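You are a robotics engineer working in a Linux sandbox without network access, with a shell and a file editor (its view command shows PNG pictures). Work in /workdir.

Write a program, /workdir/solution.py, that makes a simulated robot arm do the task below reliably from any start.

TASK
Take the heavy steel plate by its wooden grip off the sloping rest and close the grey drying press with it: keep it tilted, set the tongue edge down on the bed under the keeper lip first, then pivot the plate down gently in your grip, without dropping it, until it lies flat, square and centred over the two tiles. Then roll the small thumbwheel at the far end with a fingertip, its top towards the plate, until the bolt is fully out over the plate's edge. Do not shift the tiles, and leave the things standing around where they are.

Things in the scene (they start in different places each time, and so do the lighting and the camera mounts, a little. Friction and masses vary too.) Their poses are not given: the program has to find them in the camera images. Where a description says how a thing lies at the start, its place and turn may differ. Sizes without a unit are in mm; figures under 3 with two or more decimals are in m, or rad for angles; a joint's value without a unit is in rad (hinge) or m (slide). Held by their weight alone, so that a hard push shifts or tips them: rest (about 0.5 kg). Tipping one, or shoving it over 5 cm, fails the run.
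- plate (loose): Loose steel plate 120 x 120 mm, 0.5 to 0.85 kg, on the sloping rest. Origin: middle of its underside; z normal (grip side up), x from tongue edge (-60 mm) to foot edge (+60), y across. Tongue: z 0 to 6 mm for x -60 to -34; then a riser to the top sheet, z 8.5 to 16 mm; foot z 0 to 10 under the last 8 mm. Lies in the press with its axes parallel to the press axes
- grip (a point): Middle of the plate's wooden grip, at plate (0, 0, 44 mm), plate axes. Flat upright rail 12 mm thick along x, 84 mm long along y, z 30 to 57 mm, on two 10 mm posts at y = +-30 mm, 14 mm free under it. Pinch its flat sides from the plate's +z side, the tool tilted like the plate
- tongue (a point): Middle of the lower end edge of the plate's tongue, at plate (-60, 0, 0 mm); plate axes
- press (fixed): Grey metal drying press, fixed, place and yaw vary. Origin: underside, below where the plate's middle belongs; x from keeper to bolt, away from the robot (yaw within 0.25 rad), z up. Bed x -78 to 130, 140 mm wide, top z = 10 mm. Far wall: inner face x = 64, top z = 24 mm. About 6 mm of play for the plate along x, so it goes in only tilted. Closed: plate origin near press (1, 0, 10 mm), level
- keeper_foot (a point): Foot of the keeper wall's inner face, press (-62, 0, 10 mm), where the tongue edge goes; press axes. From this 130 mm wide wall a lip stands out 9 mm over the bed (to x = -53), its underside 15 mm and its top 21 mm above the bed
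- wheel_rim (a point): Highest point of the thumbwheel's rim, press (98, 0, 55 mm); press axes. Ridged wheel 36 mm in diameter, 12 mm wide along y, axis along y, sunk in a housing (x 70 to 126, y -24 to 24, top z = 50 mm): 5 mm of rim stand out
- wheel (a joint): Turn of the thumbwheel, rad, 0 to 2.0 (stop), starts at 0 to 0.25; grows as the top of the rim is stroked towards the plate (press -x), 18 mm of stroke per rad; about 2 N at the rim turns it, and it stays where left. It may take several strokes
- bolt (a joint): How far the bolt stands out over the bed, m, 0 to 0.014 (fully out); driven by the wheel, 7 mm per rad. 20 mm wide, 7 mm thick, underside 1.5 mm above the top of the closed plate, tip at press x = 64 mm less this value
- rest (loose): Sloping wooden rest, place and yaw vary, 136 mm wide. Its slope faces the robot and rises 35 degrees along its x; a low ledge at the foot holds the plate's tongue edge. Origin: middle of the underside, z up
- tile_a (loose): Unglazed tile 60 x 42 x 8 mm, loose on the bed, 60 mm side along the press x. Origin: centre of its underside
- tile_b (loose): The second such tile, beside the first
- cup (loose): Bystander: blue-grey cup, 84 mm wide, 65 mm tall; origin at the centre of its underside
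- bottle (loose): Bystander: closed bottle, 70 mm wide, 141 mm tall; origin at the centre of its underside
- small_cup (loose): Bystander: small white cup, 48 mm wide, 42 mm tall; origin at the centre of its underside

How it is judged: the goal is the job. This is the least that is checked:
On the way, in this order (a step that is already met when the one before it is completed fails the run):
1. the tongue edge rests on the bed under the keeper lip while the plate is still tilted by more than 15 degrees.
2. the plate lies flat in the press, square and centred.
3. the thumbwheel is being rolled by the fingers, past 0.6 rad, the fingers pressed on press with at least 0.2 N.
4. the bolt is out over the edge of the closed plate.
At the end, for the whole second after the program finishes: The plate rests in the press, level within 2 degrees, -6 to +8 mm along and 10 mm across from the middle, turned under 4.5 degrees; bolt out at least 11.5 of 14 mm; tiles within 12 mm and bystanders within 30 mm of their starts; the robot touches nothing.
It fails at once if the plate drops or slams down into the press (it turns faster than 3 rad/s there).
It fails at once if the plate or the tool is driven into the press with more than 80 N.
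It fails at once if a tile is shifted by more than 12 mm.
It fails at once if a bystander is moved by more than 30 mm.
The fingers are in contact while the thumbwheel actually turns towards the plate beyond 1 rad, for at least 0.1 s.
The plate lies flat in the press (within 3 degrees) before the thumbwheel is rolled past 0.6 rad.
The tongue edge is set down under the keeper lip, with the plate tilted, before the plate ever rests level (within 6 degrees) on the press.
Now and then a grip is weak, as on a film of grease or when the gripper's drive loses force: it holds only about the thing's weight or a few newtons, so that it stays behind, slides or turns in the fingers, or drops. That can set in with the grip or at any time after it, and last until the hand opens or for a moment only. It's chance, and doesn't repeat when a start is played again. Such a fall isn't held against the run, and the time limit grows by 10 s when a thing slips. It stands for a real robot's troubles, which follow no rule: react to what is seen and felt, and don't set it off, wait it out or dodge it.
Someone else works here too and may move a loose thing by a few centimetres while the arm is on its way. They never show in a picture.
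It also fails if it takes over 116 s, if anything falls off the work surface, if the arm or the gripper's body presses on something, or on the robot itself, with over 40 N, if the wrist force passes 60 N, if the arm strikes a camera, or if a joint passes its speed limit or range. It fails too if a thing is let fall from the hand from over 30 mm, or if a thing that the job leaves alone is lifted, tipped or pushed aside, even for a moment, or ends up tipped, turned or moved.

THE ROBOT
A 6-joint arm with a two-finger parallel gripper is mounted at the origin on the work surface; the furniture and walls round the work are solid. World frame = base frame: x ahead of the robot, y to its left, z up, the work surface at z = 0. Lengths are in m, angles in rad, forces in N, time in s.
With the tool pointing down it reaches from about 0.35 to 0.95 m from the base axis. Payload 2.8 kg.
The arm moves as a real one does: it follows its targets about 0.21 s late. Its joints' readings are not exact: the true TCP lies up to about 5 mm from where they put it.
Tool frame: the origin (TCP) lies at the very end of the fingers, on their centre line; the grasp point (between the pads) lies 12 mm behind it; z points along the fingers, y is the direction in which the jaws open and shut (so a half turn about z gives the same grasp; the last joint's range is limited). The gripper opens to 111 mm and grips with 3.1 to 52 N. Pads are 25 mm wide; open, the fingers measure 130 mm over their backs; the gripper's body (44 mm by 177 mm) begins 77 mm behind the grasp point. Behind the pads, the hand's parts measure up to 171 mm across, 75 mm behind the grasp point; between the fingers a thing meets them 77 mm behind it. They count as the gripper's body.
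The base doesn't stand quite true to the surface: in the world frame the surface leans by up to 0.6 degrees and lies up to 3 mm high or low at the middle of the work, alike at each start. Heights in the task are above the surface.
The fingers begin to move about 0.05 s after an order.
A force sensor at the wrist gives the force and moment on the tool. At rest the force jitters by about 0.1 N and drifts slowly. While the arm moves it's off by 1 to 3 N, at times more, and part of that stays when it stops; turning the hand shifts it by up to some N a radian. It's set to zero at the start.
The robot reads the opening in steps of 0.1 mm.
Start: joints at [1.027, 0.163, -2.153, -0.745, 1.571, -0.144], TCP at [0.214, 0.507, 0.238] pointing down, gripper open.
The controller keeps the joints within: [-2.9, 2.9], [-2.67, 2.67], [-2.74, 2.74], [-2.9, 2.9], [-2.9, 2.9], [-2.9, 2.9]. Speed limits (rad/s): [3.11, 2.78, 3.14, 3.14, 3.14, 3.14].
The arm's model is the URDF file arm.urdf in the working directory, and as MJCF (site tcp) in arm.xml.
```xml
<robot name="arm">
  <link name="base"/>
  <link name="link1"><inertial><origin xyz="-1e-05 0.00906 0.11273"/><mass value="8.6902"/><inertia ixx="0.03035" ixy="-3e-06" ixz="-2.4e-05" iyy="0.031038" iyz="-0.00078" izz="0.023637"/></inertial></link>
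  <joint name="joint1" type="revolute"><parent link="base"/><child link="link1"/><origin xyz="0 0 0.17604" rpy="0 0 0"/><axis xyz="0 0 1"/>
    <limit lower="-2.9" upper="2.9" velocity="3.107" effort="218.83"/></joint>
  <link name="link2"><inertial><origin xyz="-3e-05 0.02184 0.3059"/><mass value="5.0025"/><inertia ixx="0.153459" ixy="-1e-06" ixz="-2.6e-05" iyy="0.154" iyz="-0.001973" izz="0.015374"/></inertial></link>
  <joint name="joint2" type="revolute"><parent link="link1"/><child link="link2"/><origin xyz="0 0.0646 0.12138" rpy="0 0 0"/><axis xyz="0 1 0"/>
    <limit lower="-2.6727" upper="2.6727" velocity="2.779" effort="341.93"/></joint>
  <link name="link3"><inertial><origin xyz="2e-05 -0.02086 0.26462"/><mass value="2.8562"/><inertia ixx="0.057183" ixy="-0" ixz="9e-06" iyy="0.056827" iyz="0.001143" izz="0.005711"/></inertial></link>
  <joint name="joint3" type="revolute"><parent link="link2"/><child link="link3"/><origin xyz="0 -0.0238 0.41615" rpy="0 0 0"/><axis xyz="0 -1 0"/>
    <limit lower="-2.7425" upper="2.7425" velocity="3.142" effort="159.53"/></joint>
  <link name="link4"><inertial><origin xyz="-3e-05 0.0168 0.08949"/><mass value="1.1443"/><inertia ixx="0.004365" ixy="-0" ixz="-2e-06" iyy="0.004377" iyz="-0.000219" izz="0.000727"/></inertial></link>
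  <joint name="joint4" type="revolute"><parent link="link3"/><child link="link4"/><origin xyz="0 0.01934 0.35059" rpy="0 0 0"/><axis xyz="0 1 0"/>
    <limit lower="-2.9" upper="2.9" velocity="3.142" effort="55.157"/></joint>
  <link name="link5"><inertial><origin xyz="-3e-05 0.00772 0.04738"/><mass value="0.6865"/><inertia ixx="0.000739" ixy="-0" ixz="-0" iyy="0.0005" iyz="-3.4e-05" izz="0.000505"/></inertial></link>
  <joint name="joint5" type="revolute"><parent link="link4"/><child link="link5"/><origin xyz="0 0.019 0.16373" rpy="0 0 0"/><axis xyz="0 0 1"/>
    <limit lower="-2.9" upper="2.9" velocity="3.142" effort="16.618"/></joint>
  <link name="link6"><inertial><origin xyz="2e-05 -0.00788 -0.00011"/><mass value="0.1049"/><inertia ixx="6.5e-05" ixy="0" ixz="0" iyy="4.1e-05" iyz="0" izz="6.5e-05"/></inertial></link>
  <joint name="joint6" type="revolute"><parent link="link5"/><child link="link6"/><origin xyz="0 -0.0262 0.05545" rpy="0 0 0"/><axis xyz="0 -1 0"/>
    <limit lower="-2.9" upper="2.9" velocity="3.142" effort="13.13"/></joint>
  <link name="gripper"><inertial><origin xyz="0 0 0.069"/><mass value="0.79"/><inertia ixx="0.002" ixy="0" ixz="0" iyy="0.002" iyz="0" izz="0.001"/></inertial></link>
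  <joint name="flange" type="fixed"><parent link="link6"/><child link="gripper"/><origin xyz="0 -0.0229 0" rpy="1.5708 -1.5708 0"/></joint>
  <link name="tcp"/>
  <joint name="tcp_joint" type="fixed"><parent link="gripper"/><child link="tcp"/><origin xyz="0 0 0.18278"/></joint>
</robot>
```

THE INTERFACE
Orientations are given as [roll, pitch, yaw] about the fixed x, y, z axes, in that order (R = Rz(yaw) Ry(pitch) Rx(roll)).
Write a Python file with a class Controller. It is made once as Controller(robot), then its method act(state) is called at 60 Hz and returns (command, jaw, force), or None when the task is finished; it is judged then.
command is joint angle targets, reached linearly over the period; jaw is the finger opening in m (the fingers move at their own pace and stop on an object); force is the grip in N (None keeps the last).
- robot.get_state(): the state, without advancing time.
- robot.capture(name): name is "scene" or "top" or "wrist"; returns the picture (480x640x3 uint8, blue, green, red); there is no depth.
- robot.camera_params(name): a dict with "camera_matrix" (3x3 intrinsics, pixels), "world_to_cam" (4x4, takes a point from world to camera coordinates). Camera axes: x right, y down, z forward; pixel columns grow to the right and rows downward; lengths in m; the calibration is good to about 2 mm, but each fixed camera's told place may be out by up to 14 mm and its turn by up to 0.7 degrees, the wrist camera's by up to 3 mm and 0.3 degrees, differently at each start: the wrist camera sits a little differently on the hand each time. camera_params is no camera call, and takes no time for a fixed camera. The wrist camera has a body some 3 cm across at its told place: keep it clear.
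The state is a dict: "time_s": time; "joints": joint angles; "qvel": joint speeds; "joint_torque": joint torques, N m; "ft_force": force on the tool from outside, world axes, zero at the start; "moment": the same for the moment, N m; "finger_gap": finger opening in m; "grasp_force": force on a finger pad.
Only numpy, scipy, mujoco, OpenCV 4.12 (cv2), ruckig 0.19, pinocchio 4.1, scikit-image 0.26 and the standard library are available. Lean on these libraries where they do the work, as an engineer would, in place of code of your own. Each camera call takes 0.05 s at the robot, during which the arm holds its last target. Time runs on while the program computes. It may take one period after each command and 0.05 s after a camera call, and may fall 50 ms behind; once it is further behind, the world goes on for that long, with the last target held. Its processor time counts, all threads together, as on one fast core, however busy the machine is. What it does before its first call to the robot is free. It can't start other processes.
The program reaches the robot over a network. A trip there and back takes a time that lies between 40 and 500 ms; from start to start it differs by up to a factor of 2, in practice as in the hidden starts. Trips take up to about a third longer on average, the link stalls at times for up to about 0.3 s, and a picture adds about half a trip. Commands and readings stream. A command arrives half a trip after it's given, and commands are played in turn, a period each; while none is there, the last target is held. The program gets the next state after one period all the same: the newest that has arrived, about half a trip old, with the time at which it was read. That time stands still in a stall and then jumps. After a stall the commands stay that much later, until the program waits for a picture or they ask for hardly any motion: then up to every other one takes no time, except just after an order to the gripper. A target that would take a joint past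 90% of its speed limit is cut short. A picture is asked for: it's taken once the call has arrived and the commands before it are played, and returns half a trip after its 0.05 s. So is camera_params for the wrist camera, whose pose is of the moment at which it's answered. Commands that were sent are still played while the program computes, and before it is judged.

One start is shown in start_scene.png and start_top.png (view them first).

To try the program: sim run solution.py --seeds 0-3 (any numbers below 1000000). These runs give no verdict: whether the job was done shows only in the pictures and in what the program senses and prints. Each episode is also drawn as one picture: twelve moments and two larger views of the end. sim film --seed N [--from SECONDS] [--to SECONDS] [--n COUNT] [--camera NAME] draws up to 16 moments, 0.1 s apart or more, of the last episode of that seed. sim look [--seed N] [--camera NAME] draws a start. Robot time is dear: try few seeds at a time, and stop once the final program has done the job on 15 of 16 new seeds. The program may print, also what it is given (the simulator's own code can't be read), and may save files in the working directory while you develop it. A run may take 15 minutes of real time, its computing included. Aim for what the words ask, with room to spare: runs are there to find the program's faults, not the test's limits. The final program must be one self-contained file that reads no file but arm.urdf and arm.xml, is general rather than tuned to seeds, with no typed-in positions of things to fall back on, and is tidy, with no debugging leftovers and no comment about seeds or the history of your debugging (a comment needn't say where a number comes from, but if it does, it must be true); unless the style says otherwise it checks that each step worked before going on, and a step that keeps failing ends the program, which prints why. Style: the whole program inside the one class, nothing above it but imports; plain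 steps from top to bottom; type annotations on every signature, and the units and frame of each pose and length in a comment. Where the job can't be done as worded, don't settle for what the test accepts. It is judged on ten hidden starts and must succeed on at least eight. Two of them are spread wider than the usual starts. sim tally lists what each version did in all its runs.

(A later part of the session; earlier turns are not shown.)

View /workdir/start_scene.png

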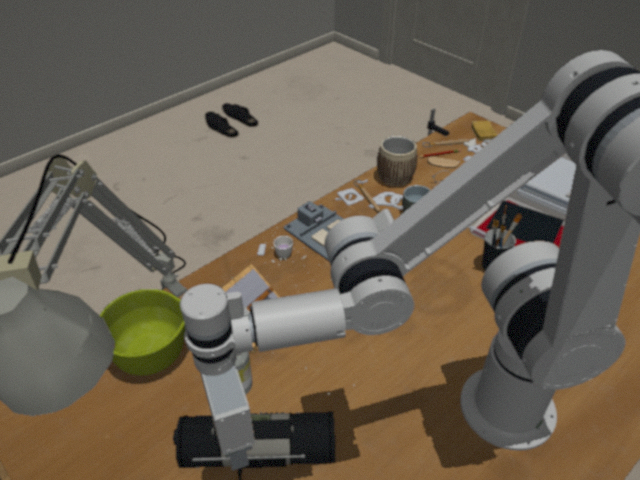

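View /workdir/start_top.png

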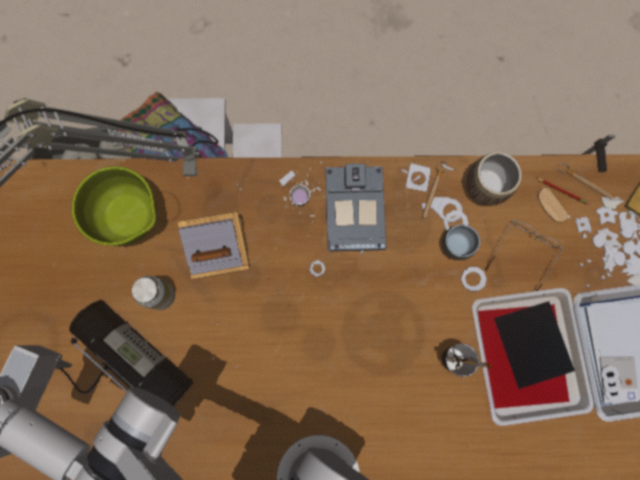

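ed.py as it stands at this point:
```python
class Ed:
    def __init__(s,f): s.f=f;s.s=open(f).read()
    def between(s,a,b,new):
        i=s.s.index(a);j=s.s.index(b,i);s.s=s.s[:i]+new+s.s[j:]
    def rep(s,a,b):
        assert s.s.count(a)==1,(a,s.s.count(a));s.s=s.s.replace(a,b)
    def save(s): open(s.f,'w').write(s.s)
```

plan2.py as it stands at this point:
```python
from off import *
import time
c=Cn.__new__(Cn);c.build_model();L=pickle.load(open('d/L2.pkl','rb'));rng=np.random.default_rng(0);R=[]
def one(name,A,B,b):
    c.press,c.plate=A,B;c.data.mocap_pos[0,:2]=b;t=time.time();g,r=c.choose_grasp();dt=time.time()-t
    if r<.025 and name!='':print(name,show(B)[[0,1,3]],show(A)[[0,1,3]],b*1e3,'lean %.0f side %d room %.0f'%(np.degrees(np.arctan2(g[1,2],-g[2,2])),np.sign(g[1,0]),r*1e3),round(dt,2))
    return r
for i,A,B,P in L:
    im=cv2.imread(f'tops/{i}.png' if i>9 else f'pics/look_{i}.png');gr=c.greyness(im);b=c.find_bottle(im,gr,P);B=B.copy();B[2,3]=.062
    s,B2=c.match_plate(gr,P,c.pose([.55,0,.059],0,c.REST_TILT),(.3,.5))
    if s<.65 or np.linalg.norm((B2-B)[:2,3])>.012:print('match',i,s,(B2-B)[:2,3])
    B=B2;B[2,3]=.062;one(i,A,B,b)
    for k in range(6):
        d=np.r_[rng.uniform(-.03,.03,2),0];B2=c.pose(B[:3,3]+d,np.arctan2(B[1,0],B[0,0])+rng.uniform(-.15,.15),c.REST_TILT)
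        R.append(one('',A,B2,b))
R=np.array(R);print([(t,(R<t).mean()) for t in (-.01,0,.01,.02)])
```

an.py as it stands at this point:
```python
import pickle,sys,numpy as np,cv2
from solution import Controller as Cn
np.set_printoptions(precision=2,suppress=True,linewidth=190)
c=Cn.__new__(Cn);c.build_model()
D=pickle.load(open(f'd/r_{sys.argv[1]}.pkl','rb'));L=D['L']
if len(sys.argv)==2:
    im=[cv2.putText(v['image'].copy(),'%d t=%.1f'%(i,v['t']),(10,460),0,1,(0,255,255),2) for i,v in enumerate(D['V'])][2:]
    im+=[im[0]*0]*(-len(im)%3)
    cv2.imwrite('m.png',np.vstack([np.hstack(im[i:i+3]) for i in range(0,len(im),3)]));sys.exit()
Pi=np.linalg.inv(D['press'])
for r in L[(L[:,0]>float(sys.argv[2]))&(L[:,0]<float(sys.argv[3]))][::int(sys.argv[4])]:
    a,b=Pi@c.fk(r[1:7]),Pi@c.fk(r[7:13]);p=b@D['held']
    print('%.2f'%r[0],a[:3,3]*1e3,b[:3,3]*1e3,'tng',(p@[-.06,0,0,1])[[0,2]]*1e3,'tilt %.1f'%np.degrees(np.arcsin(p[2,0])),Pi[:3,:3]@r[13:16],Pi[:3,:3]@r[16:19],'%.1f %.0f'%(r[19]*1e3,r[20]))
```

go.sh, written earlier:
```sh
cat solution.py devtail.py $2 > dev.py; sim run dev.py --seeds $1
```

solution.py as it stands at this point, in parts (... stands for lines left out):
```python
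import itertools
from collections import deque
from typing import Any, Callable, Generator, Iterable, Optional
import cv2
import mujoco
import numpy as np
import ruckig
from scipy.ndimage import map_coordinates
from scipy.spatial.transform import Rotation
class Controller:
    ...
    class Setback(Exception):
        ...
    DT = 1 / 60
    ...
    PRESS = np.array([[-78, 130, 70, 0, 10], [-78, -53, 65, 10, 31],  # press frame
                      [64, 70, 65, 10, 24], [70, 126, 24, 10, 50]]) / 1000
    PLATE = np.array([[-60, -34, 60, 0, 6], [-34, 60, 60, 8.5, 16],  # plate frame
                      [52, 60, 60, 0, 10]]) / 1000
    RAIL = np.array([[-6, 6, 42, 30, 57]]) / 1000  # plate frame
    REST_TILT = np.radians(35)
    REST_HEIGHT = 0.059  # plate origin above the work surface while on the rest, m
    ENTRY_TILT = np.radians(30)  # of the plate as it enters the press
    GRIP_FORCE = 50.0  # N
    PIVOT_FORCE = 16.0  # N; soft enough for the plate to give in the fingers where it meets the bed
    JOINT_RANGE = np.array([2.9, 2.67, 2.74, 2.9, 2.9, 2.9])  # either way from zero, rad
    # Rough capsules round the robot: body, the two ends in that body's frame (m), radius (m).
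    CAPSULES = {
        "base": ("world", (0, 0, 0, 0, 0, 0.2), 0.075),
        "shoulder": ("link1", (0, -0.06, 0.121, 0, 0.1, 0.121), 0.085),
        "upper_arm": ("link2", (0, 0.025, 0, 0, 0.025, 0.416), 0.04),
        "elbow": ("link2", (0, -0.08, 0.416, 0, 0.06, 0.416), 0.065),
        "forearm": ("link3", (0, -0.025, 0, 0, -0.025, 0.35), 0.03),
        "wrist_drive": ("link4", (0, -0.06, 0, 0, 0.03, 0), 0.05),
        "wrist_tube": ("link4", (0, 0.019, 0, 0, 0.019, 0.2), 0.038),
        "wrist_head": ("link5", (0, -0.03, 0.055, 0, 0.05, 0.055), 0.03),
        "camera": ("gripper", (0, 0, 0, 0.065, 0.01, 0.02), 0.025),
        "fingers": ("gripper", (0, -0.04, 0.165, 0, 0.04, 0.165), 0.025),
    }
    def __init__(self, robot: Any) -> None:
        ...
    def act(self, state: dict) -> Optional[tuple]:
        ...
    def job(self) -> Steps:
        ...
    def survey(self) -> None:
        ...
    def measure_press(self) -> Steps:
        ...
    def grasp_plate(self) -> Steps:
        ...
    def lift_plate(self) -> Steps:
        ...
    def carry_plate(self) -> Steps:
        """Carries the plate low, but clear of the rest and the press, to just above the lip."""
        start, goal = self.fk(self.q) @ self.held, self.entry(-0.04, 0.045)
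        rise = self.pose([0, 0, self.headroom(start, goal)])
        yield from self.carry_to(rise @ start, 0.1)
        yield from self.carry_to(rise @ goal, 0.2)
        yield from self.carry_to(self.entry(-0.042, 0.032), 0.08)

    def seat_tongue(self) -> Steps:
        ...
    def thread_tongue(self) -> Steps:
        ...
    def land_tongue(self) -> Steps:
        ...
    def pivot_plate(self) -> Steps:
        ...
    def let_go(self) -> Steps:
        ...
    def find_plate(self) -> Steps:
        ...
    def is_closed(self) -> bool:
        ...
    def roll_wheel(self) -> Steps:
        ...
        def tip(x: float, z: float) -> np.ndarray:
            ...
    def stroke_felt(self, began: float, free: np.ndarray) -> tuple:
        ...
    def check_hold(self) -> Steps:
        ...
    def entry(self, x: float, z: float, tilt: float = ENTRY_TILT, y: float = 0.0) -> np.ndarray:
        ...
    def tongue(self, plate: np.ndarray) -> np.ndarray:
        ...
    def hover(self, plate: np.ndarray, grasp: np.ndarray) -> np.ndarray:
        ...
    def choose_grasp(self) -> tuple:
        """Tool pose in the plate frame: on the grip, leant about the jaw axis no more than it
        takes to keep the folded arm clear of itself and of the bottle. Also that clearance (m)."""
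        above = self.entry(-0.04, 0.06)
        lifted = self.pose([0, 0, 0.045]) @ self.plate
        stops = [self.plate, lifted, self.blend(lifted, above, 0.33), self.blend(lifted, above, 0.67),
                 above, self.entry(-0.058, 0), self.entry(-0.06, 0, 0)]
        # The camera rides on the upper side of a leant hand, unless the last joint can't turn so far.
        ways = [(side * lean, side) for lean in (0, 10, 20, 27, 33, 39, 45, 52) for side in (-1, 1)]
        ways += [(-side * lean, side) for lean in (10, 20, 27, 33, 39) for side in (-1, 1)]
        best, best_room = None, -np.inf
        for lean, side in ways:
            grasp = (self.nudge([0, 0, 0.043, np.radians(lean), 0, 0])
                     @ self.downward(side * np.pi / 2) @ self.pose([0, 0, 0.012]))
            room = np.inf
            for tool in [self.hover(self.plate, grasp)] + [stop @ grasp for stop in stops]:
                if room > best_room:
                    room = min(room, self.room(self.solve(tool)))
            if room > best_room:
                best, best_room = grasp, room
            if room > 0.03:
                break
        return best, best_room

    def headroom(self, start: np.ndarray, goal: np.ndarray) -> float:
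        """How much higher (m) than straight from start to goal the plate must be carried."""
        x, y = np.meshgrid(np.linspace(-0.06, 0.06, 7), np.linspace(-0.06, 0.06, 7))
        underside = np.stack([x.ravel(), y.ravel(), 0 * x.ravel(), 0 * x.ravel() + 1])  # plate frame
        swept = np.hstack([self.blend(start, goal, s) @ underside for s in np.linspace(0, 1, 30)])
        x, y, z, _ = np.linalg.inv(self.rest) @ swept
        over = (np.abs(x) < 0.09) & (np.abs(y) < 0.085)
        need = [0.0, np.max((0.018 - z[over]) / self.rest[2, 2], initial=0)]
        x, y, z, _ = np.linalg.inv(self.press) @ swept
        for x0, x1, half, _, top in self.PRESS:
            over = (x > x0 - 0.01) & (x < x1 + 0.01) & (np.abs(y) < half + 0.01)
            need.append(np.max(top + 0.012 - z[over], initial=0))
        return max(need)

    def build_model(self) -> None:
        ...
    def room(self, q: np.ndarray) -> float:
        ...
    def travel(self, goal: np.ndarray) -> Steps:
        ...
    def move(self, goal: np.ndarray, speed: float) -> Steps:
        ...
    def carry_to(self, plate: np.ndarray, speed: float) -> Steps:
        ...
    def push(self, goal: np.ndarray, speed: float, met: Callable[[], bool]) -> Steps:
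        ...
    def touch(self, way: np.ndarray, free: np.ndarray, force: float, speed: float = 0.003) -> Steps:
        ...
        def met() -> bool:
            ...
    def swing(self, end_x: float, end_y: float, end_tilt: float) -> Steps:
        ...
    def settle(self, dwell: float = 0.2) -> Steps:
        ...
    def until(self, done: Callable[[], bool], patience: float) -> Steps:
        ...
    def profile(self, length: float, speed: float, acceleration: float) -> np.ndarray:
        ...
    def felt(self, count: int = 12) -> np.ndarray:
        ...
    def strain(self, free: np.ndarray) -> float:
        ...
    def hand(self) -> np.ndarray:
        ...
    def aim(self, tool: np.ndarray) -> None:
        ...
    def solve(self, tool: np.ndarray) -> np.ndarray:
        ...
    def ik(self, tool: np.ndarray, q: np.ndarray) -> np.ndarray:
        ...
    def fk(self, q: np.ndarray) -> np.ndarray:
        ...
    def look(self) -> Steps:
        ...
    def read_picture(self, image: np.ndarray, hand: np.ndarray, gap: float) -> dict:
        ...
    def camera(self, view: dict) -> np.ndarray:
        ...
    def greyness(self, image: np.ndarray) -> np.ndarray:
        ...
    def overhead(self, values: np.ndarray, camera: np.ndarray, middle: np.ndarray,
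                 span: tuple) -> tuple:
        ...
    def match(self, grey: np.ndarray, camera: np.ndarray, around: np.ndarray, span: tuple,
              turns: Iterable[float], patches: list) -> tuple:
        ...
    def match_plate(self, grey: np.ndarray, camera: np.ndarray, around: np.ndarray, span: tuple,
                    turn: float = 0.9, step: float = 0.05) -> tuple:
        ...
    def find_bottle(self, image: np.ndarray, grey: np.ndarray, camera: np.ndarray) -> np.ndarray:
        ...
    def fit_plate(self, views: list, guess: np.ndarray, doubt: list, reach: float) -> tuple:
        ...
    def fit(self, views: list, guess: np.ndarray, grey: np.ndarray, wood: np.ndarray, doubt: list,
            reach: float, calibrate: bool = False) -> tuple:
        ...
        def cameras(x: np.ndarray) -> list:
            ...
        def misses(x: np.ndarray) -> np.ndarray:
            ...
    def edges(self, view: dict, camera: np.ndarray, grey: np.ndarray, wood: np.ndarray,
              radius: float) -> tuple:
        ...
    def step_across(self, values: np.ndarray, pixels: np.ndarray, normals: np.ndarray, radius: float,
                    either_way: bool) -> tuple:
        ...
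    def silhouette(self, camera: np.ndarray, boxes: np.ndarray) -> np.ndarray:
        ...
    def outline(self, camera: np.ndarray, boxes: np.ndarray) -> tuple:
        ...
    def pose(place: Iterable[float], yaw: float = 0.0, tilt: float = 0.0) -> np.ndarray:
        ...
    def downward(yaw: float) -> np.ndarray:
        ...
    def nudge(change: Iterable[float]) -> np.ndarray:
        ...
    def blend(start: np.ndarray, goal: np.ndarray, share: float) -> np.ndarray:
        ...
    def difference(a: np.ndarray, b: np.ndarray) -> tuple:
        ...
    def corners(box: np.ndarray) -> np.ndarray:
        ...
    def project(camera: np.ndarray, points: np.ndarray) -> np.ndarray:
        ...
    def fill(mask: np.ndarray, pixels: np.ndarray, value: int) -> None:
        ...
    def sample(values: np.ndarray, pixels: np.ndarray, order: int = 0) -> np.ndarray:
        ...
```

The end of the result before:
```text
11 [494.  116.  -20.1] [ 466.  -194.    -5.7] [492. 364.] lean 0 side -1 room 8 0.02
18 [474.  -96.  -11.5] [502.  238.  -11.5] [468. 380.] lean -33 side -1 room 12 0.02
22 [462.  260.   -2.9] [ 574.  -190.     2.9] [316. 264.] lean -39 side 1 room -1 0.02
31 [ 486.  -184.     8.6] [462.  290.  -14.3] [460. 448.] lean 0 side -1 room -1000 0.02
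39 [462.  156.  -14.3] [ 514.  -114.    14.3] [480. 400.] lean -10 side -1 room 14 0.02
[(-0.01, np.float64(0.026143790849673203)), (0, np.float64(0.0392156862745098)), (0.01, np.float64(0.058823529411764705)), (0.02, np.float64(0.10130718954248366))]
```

```bash
cd /workdir; cat > edit5.py <<'E'
from ed import Ed
e=Ed('solution.py')
e.rep("ENTRY_TILT = np.radians(30)","ENTRY_TILT = np.radians(28)")
e.rep('''        yield from self.carry_to(rise @ goal, 0.2)
''','''        for s in self.profile(self.difference(start, goal)[0], 0.2, 0.4):
            self.aim(rise @ self.arc(start, goal, s) @ np.linalg.inv(self.held))
            yield
''')
e.rep("self.blend(lifted, above, 0.33), self.blend(lifted, above, 0.67),\n                 above, ","above, ")
e.rep("self.entry(-0.06, 0, 0)]\n","self.entry(-0.06, 0, 0)]\n        stops += [self.arc(lifted, above, s) for s in (0.2, 0.4, 0.6, 0.8)]\n")
e.rep("self.blend(start, goal, s) @ underside","self.arc(start, goal, s) @ underside")
e.rep('''    def headroom(self, start: np.ndarray, goal: np.ndarray) -> float:
        """How much higher (m) than straight from start to goal the plate must be carried."""''','''    def arc(self, start: np.ndarray, goal: np.ndarray, share: float) -> np.ndarray:
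        """Plate pose part of the way from start to goal. To spare the elbow, the way curves round
        the base and the plate is tilted a little less in the middle."""
        plate = self.blend(start, goal, share) @ self.pose([0, 0, 0], 0, -0.4 * share * (1 - share))
        radius = (1 - share) * np.hypot(*start[:2, 3]) + share * np.hypot(*goal[:2, 3])
        plate[:2, 3] *= radius / np.hypot(*plate[:2, 3])
        return plate

    def headroom(self, start: np.ndarray, goal: np.ndarray) -> float:
        """How much higher (m) than on the arc from start to goal the plate must be carried."""''')
e.save()
E
python edit5.py; python plan2.py;  sh go.sh 22,31,44
```

```text
18 [474.  -96.  -11.5] [502.  238.  -11.5] [468. 380.] lean -33 side -1 room 12 0.03
22 [462.  260.   -2.9] [ 574.  -190.     2.9] [316. 264.] lean -39 side 1 room -1 0.06
[(-0.01, np.float64(0.006535947712418301)), (0, np.float64(0.016339869281045753)), (0.01, np.float64(0.0196078431372549)), (0.02, np.float64(0.03594771241830065))]
seed 22: stopped at 116.01 s: out of time (116.01 s, 1.33 s of it while the program computed)
  peaks (forces smoothed over 0.04 s; joint_speed as a share of its limit): {'wrist_N': 34.28, 'joint_speed': 0.7}
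  printed:
    0.0 survey [ 558.  -200.     0.     2.9    0.     0. ] [450.  252.   59.   -2.9 -35.    0. ] [0.3  0.26 0.07]
    0.0   lean -39 side -1 room -1
    4.3   fit#0 [ 1.4 -0.1  0.1] vs guess [ 7.3  3.3  1.4  0.7 -0.1  0.1] [0.88]
    7.6   fit#1 [ 1.  -0.1  0.1] vs guess [-1.7  5.5 -0.4 -0.2  0.  -0. ] [0.86]
    7.6   lean -39 side 1 room -1
    10.6   fit#2 [ 58.6 -34.5   0.8] vs guess [-0.6 -1.3 -0.   1.2  0.5  1.6] [0.77]
    tag 558_-200
    14.0 grasp_plate -> None F [ 0.42 -0.3   1.05] gap 11.8 g 50 tongue [-131.41  454.74   13.77] tilt 34.5
    16.1   fit#3 [ 93.5 -34.5  -0.1] vs guess [ 0.2 -0.8 -0.1 -0.  -0.  -0.1] [0.91]
    16.1   headroom 0.049
    22.2   fit#4 [ 70.9 -28.1  -0.4] vs guess [-0.  -0.8 -0.4  0.  -0.  -0.4] [0.84]
    27.1 land_tongue -> True F [ 0.22 -0.3  -3.18] gap 11.9 g 16 tongue [-58.14  -0.01  -0.72] tilt 23.9
    33.4   touch True [-59.49  -0.7    6.98] [-0.36  1.94  6.86]
    33.4 pivot_plate -> None F [-0.25  0.13 -0.56] gap 11.9 g 16 tongue [-58.87  -1.25  -1.11] tilt 0.4
    39.3   fit#6 [20.  -0.2  0.6] vs guess [1.5 3.1 9.8 0.  0.2 0.6] [0.62]
    39.3   fit#6 [20.4 -0.2  1.1] vs guess [-2.7  3.4 19.4  0.1 -0.2  1.1] [0.62]
    39.3   fit#6 [20.8 -0.1  0.6] vs guess [-2.7  0.9  7.8  0.  -0.1  0.6] [0.52]
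    39.3   fit#6 [21.  -0.1  0.5] vs guess [-10.8  -2.7   1.6   0.    8.5   0.5] [0.52]
    39.3   fit#6 [ 34.1 -32.5  -1.2] vs guess [ 16.6   0.6  -2.4   0.9 -13.6  -0.9] [0.47]
    39.3   fit#6 [20.3 -0.1  3.4] vs guess [  0.5  -1.4  -0.4  -5.   -1.4 -10.8] [0.59]
    39.3   fit#6 [21.1  0.1 -3.6] vs guess [ 1.2 -0.2  0.  -0.2  0.1 10.8] [0.59]
    39.3   fit#6 [ 18.7 -26.3  16.3] vs guess [-13.7 -13.1 -20.4   6.2  -1.2  -4.2] [0.2]
    39.3   fit#6 [ 32.9 -25.1 -21.6] vs guess [ -1.    2.3 -14.1   5.5  -4.9   4.2] [0.26]
    39.3   fit#6 [ 33.6 -26.4  -1.5] vs guess [-14.2  -7.2 -22.2   1.2   8.6  -0.7] [0.29]
    39.3 not closed [ 2.5  1.8 19.1  0.  -0.2  0.5] grip [ 2.36  1.3  76.05]
    39.3   lean 0 side -1 room 98
    43.0   fit#7 [13.7  0.   0.7] vs guess [-0.3 -0.9 -6.4  0.2  0.2  0.1] [0.69]
    43.0   lean 0 side -1 room 98
    44.6   fit#8 [13.8 -0.   1.1] vs guess [ 1.  -2.1  0.2  0.1 -0.   0.4] [0.65]
    44.6   fit#8 [19.3  0.3  0.6] vs guess [ 1.  -2.2  5.6  0.   0.3 -0.1] [0.46]
    47.8 grasp_plate -> None F [0.35 0.73 0.67] gap 11.8 g 50 tongue [-57.67 -17.6    8.81] tilt -0.4
    51.0   fit#9 [ 76.1 -28.   -0.9] vs guess [ 0.3 -2.1 -7.8 -0.  -0.  -0.8] [0.7]
    57.5   touch True [-57.7  -17.5   23.25] [11.47  7.62 29.53]
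    At 57.5 s: the plate slid in the fingers
    63.1   fit#11 [15.2  3.3  0.6] vs guess [-0.8  0.8 -4.   0.1  3.  -0. ] [0.45]
    63.1   fit#11 [17.9  4.8 -1. ] vs guess [-7.1 -9.7 16.9 -0.6  4.8 -1. ] [0.61]
    63.1   fit#11 [18.2  4.9 -1.1] vs guess [-2.9 -6.   5.2 -0.6  4.9 -1.1] [0.62]
    63.1   fit#11 [18.3  4.9 -1.1] vs guess [-11.   -1.6  -1.   -0.6  13.5  -1.2] [0.62]
    63.1   fit#11 [  2.4 -18.3  -2.7] vs guess [-12.   -1.8 -26.1   0.5   0.6  -2.6] [0.34]
    63.1   fit#11 [16.1  1.8 -2.4] vs guess [ -0.  -11.7  -2.   -0.1   1.8 -16.7] [0.53]
    63.1   fit#11 [16.4  2.1 -7.1] vs guess [ 0.3  5.3 -3.4  5.9  0.6  7.2] [0.5]
    63.1   fit#11 [16.8  1.4  0.4] vs guess [-28.  -16.1 -14.8   2.1  26.9 -19.8] [0.53]
    63.1   fit#11 [ 40.  -12.4  -8.5] vs guess [-11.3  10.3   2.5  -0.8  11.6  12.7] [0.41]
    63.1   fit#11 [ 39.  -26.7  -8.6] vs guess [ -9.6  -0.8 -18.9   1.1   8.3  -7.9] [0.32]
    63.1 not closed [ 0.3 -7.4 17.3 -0.4  5.  -1.1] grip [ 5.18 -6.26 74.12]
    63.1   lean 0 side -1 room 98
    65.4   fit#12 [31.8  5.9  0.2] vs guess [-1.6 -4.1 13.3  0.7  1.   1.3] [0.65]
    65.4   lean 0 side -1 room 98
    67.1   fit#13 [ 9.1  6.8 -0. ] vs guess [ -1.2  -1.2 -22.9  -0.3   0.9  -0.2] [0.74]
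    67.1   lean 0 side -1 room 98
    68.8   fit#14 [ 9.5  7.1 -0. ] vs guess [-1.5 -3.7  0.2  0.1  0.3 -0. ] [0.73]
    68.8   fit#14 [21.   9.3 -0.1] vs guess [-1.9 -0.2 11.7  0.1  2.4 -0.1] [0.49]
    72.1 grasp_plate -> None F [0.93 0.83 0.84] gap 11.8 g 50 tongue [-63.68 -16.74  19.88] tilt -9.3
    75.7   fit#15 [ 95.8 -28.   -2.7] vs guess [ 0.1 -3.6  2.1 -0.  -0.  -2.7] [0.62]
    75.7   headroom 0.0
    78.2   fit#16 [ 72.4 -28.1  -0.8] vs guess [-0.3  1.5  1.   0.1  0.  -0.8] [0.62]
    81.4 land_tongue -> True F [ 1.34  0.78 -3.57] gap 11.9 g 16 tongue [-55.34   0.03   1.44] tilt 27.5
    87.9   touch False [-60.9    0.     9.14] [-1.44  1.57  5.5 ]
    87.9 pivot_plate -> None F [-1.36  1.54  5.47] gap 11.9 g 16 tongue [-60.65  -0.19   1.39] tilt 0.4
    93.7   fit#18 [15.8 -1.4 -0.2] vs guess [ 1.2 -4.4  3.   0.2 -0.9 -0.2] [0.49]
    93.7   fit#18 [14.7 -1.4 -2.1] vs guess [ 0.5 -3.6 13.7  0.1 -1.4 -2.1] [0.75]
    93.7   fit#18 [14.7 -1.4 -2.1] vs guess [ 0.7  0.4  1.8  0.1 -1.4 -2.1] [0.75]
    93.7   fit#18 [14.8 -1.5 -2.1] vs guess [-8.1  0.8 -5.1  0.1  7.1 -2.1] [0.75]
    93.7   fit#18 [ 26.7 -59.9  -5.5] vs guess [ 21.8  -6.7 -12.    4.3 -41.1  -2.8] [0.54]
    93.7   fit#18 [14.6 -1.5 -1.8] vs guess [  0.7  -1.2  -6.3   0.5  -1.4 -16.1] [0.75]
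    93.7   fit#18 [16.1 -1.4 -2.1] vs guess [ 2.   2.4 -4.5  5.4 -2.8 12.2] [0.55]
    93.7   fit#18 [ 33.6 -31.4  -4.5] vs guess [-22.2  -9.1  -0.6  10.9  -4.9 -23.5] [0.35]
    93.7   fit#18 [ 6.5 -5.  -7.5] vs guess [-27.5  13.9 -28.    1.9  18.6  14.4] [0.6]
    93.7   fit#18 [ 48.7 -28.8  -7.8] vs guess [-6.1 -1.7 -9.5  2.2  6.2 -6.3] [0.26]
    93.7 not closed [ 0.5  8.2 13.7  0.1 -1.4 -2.1] grip [-0.84 10.29 70.62]
    93.7   lean 0 side -1 room 98
    95.8   fit#19 [12.2 -1.6 -2.2] vs guess [-0.4 -0.5 -2.5  0.1 -0.2 -0.1] [0.71]
    95.8   fit#19 [15.  -1.6 -2. ] vs guess [-0.1 -0.3  0.3 -0.1 -0.1  0. ] [0.67]
    99.2 grasp_plate -> None F [0.44 0.83 1.  ] gap 11.9 g 50 tongue [-59.55   7.85   2.43] tilt 1.5
    104.8   headroom 0.003
    107.5   fit#20 [ 68.8 -28.    1.2] vs guess [-0.5  0.8 -2.2  0.1 -0.   1.2] [0.84]
    110.6 land_tongue -> True F [ 1.52  0.84 -3.42] gap 11.9 g 16 tongue [-54.87   0.71   1.66] tilt 27.5
seed 31: ran (59.91 s)
  peaks (forces smoothed over 0.04 s; joint_speed as a share of its limit): {'wrist_N': 26.42, 'joint_speed': 0.7}
  printed:
    0.0 survey [466.  292.    0.  -14.3   0.    0. ] [ 490.  -180.    59.     8.6  -35.     0. ] [0.46 0.45 0.07]
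    0.0   lean 10 side 1 room 53
    4.0   fit#0 [ 1.4  0.  -0.1] vs guess [-16.8 -10.9   1.4   0.1   0.   -0.1] [0.97]
    7.2   fit#1 [ 2.   0.1 -0.2] vs guess [ 4.5  1.2  0.6  0.2  0.1 -0.1] [0.88]
    7.2   lean 10 side 1 room 45
    10.3   fit#2 [ 62.7 -35.   -0.2] vs guess [ 0.3  0.6  4.3  0.5 -0.   0.2] [0.79]
    tag 466_292
    13.6 grasp_plate -> None F [-0.68  0.17  1.38] gap 11.8 g 50 tongue [  90.68 -471.97   15.4 ] tilt 35.3
    15.7   fit#3 [ 97.  -35.    0.1] vs guess [-0.4  2.  -0.4 -0.1  0.   0. ] [0.89]
    15.7   headroom 0.035
    21.5   fit#4 [ 71.7 -27.9  -0.2] vs guess [ 0.1  0.  -0.7 -0.  -0.   0. ] [0.97]
    24.8 land_tongue -> True F [-0.81 -0.1  -5.89] gap 11.9 g 16 tongue [-56.78   0.22   1.04] tilt 27.2
    31.0   touch True [-60.62   0.21   8.74] [-2.32  0.16  4.29]
    31.0 pivot_plate -> None F [-2.07  0.39  3.07] gap 11.9 g 16 tongue [-60.4    0.47   0.99] tilt 0.4
    36.7   fit#6 [13.8 -1.9  1.5] vs guess [ 2.3  2.2  0.4  0.4 -1.6  1.6] [0.77]
    36.7 CLOSED [ 1.9  2.7 11.8  0.4 -2.   1.6] grip [-0.07  1.02 68.77]
    41.9   touch True [105.99  -0.    57.22] [-1.13 -2.9   5.48]
    45.4   stroke 18.1 mm drag 2.1
    47.4   touch True [105.99  -0.    57.23] [-1.21 -3.73  5.28]
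    50.8   stroke 14.4 mm drag 2.0
    52.8   touch True [105.99  -0.    57.3 ] [-1.61 -3.93  5.51]
    56.3   stroke 13.9 mm drag 6.8
    Closed and bolted at 58.1 s
seed 44: ran (61.23 s, 0.17 s of it while the program computed)
  peaks (forces smoothed over 0.04 s; joint_speed as a share of its limit): {'wrist_N': 25.25, 'joint_speed': 0.69}
  printed:
    0.0 survey [570.  148.    0.  -11.5   0.    0. ] [462.  -84.   59.   25.8 -35.    0. ] [0.47 0.4  0.07]
    0.0   lean 20 side -1 room 48
    3.6   fit#0 [ 3.7 -0.   0.2] vs guess [-7.7 -6.   3.7  0.2 -0.   0.2] [0.95]
    6.8   fit#1 [ 4.4 -0.1  0.3] vs guess [-0.4  3.1  0.7 -0.2 -0.1  0.2] [0.95]
    6.8   lean 20 side -1 room 41
    9.6   fit#2 [ 64.6 -34.7  -0.6] vs guess [-0.9  2.8  7.5  1.3  0.3  0.3] [0.87]
    13.0 grasp_plate -> None F [-0.42 -2.42 -1.64] gap 11.8 g 50 tongue [ -96.58 -280.59   18.08] tilt 34.4
    tag 570_148
    15.0   fit#3 [ 99.6 -34.7   0.1] vs guess [ 0.8  0.4 -0.2  0.  -0.   0.1] [0.87]
    15.0   headroom 0.084
    20.9   fit#4 [ 74.3 -28.2   0.6] vs guess [-0.1  0.3 -0.5 -0.  -0.   0.1] [0.63]
    25.5 land_tongue -> True F [-0.93 -1.98 -6.1 ] gap 11.9 g 16 tongue [-58.38  -0.01  -0.29] tilt 24.4
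    31.4   touch True [-60.83   0.14   7.41] [-2.62 -2.75  3.22]
    31.4 pivot_plate -> None F [-1.72 -2.02 -2.03] gap 11.9 g 16 tongue [-60.38   0.39  -0.44] tilt 0.4
    36.9   fit#6 [17.2 -1.2 -1. ] vs guess [ 1.5  2.3  2.8 -0.2 -0.7 -1.4] [0.67]
    36.9 CLOSED [ 1.1  2.7 12.8 -0.2 -1.1 -1.4] grip [-0.01  4.07 69.73]
    43.0   touch True [105.99  -0.    54.5 ] [-1.35 -1.77  5.07]
    46.5   stroke 19.3 mm drag 2.1
    48.6   touch True [105.99  -0.    54.43] [-1.58 -3.86  5.54]
    52.2   stroke 16.0 mm drag 2.1
    54.2   touch True [105.99  -0.    54.51] [-0.76 -3.03  5.5 ]
    57.7   stroke 15.7 mm drag 6.6
    Closed and bolted at 59.5 s
seed 22 drawn, picture: /workdir/pics/film_14_22.png
seed 31 drawn, picture: /workdir/pics/film_14_31.png
seed 44 drawn, picture: /workdir/pics/film_14_44.png
3 run
```

```bash
cd /workdir; python an.py 558_-200; python - <<'E'
import cv2
m=cv2.imread('m.png');cv2.imwrite('m.png',m[:1920])
E
python an.py 466_292 22 32 15
```

View /workdir/m.png

```text
22.01 [-4.99  0.11 89.02] [-3.53  0.11 98.22] tng [-41.6   41.46] tilt 28.0 [-0.96 -0.28 -7.21] [-0.37  1.07 -0.02] 11.8 50
22.23 [-5.96  0.11 82.94] [-3.59  0.08 98.06] tng [-41.67  41.31] tilt 28.0 [-1.05 -0.22 -6.65] [-0.38  1.07 -0.02] 11.8 50
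22.51 [-6.93  0.11 76.85] [-3.94  0.07 94.17] tng [-41.98  37.39] tilt 28.0 [-1.22 -0.21 -7.39] [-0.38  1.07 -0.02] 11.8 50
22.75 [-7.44  0.11 73.75] [-5.29  0.25 88.12] tng [-43.39  31.38] tilt 28.0 [-0.69 -0.07 -6.96] [-0.38  1.08  0.  ] 11.8 50
22.98 [-9.85  0.11 72.76] [-5.99  0.15 82.76] tng [-44.07  26.01] tilt 28.0 [-1.24 -0.35 -7.01] [-0.37  1.08 -0.02] 11.8 50
23.26 [-12.59   0.11  71.63] [-6.99  0.08 76.27] tng [-45.06  19.52] tilt 28.0 [-0.54 -0.08 -7.33] [-0.37  1.08 -0.  ] 11.8 50
23.51 [-15.33   0.11  70.5 ] [-7.87  0.09 73.86] tng [-45.93  17.1 ] tilt 28.0 [-0.33 -0.49 -7.28] [-0.4   1.06 -0.03] 11.8 50
23.76 [-16.04   0.11  69.84] [-9.37  0.78 73.27] tng [-47.33  16.44] tilt 28.1 [-1.06 -0.03 -7.2 ] [-0.39  1.09 -0.01] 11.8 50
24.00 [-16.3    0.11  68.95] [-11.19   1.59  72.4 ] tng [-49.06  15.51] tilt 28.2 [-0.54  0.03 -6.85] [-0.37  1.08 -0.01] 11.8 50
24.23 [-16.56   0.11  68.06] [-14.64   0.58  70.77] tng [-52.66  13.98] tilt 28.1 [-1.13 -0.34 -6.9 ] [-0.38  1.1  -0.02] 11.9 16
24.50 [-16.82   0.11  67.17] [-15.78  -0.11  70.05] tng [-53.94  13.35] tilt 27.9 [-0.61 -0.16 -7.05] [-0.37  1.08 -0.01] 11.9 16
24.74 [-17.09   0.11  66.27] [-17.86   0.39  67.23] tng [-56.69  10.99] tilt 27.2 [-0.42 -0.78 -3.85] [-0.18  0.83 -0.07] 11.9 16
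24.98 [-17.1    0.11  65.93] [-18.53   1.57  67.65] tng [-57.84  11.74] tilt 26.7 [-0.64 -0.15 -7.02] [-0.34  1.06  0.02] 11.9 16
25.25 [-17.12   0.09  65.93] [-17.21   0.37  67.  ] tng [-57.03  11.46] tilt 26.2 [-0.76 -0.22 -7.01] [-0.37  1.01 -0.02] 11.9 16
25.51 [-16.9    0.07  65.71] [-16.95   0.17  66.45] tng [-57.13  11.18] tilt 25.8 [-0.83 -0.44 -5.89] [-0.32  0.93 -0.03] 11.9 16
25.76 [-16.23   0.06  65.1 ] [-17.     0.16  66.19] tng [-57.25  10.97] tilt 25.8 [-0.38 -0.54 -4.31] [-0.16  0.77 -0.05] 11.9 16
25.99 [-15.13   0.04  64.09] [-16.99   0.17  66.05] tng [-57.31  10.87] tilt 25.7 [-0.44 -0.68 -3.48] [-0.1   0.67 -0.07] 11.9 16
26.25 [-13.65   0.02  62.63] [-16.64   0.27  65.74] tng [-57.32  10.82] tilt 25.3 [-0.39 -1.3  -2.51] [-0.16  0.7  -0.08] 11.9 16
26.50 [-12.04   0.    60.93] [-16.25   0.09  65.01] tng [-57.8   10.75] tilt 24.4 [-0.05 -0.07 -2.12] [ 0.07  0.61 -0.06] 11.9 16
26.76 [-10.49  -0.01  59.16] [-15.01   0.05  63.94] tng [-57.9   10.73] tilt 23.0 [-0.02  0.22 -2.28] [ 0.11  0.53 -0.07] 11.9 16
27.01 [-9.01  0.01 57.32] [-13.78  -0.22  62.39] tng [-58.45  10.66] tilt 21.0 [ 0.41 -0.14 -2.03] [ 0.08  0.48 -0.06] 12.0 16
27.26 [-7.5   0.12 55.41] [-13.14  -1.04  60.24] tng [-59.77  10.29] tilt 18.8 [ 0.16 -0.33 -1.34] [ 0.14  0.43 -0.05] 12.0 16
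27.51 [-5.95  0.35 53.44] [-11.46  -1.03  58.33] tng [-59.93  10.15] tilt 16.7 [-0.61 -1.08 -1.16] [-0.23  0.57 -0.02] 12.0 16
27.76 [-4.53  0.48 51.42] [-9.45 -0.33 56.62] tng [-59.65  10.24] tilt 14.6 [-0.97 -0.66 -2.55] [-0.23  0.72  0.02] 12.0 16
28.01 [-3.26  0.52 49.33] [-7.59  0.02 54.96] tng [-59.45  10.45] tilt 12.5 [-1.13 -0.74 -3.33] [-0.25  0.63  0.02] 12.0 16
28.24 [-2.15  0.52 47.22] [-5.98  0.26 53.26] tng [-59.34  10.57] tilt 10.5 [-0.88 -0.7  -3.92] [-0.3   0.52  0.01] 12.0 16
28.51 [-1.34  0.49 45.44] [-4.42  0.45 51.19] tng [-59.43  10.65] tilt 8.2 [-0.45 -0.78 -4.25] [-0.29  0.36  0.  ] 12.0 16
28.75 [-0.84  0.44 44.19] [-3.14  0.56 49.25] tng [-59.59  10.71] tilt 6.2 [-0.2  -0.6  -4.03] [-0.24  0.25 -0.03] 12.0 16
29.01 [-0.59  0.37 43.5 ] [-2.03  0.54 47.15] tng [-59.87  10.75] tilt 4.0 [ 0.08 -0.48 -4.21] [-0.21  0.19 -0.03] 12.0 16
29.24 [-0.55  0.32 43.33] [-1.3   0.5  45.53] tng [-60.13  10.75] tilt 2.4 [ 0.31 -0.37 -4.2 ] [-0.2   0.14 -0.03] 12.0 16
29.51 [-0.55  0.32 43.33] [-0.77  0.43 44.26] tng [-60.36  10.78] tilt 1.2 [ 0.1  -0.47 -3.71] [-0.18  0.09 -0.03] 12.0 16
29.75 [-0.55  0.32 43.05] [-0.57  0.45 43.67] tng [-60.51  10.84] tilt 0.6 [-0.74 -1.15 -1.46] [-0.24  0.29  0.01] 11.9 16
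30.00 [-0.55  0.32 42.55] [-0.45  0.54 43.65] tng [-60.48  10.99] tilt 0.4 [-1.51 -1.18  0.89] [-0.16  0.28  0.06] 11.9 16
30.26 [-0.55  0.32 42.05] [-0.36  0.55 43.66] tng [-60.41  11.02] tilt 0.4 [-1.7  -0.88  3.13] [-0.05  0.36  0.05] 11.9 16
30.51 [-0.55  0.32 41.55] [-0.37  0.52 43.63] tng [-60.41  10.99] tilt 0.4 [-1.97 -0.56  2.75] [0.   0.38 0.06] 11.9 16
30.75 [-0.55  0.32 41.33] [-0.39  0.55 43.61] tng [-60.44  10.98] tilt 0.4 [-2.02 -0.35  2.55] [0.08 0.36 0.05] 11.9 16
30.98 [-0.55  0.32 41.33] [-0.33  0.57 43.61] tng [-60.38  10.96] tilt 0.4 [-3.75 -2.72 11.73] [-0.09  0.68  0.09] 11.9 16
31.26 [-0.55  0.32 41.33] [ 0.56  1.14 43.59] tng [-59.42  10.84] tilt 0.5 [-3.96 -2.75 18.28] [-0.04  0.89  0.15] 11.9 16
31.50 [-0.55  0.32 41.33] [ 0.71  1.22 43.6 ] tng [-59.26  10.82] tilt 0.5 [-4.17 -3.1  19.33] [-0.05  0.92  0.15] 11.9 16
31.76 [-0.55  0.32 41.33] [ 0.07  0.74 42.01] tng [-59.98   9.39] tilt 0.4 [-0.05 -0.13  0.09] [-0.12 -0.01 -0.01] 32.2 0
```

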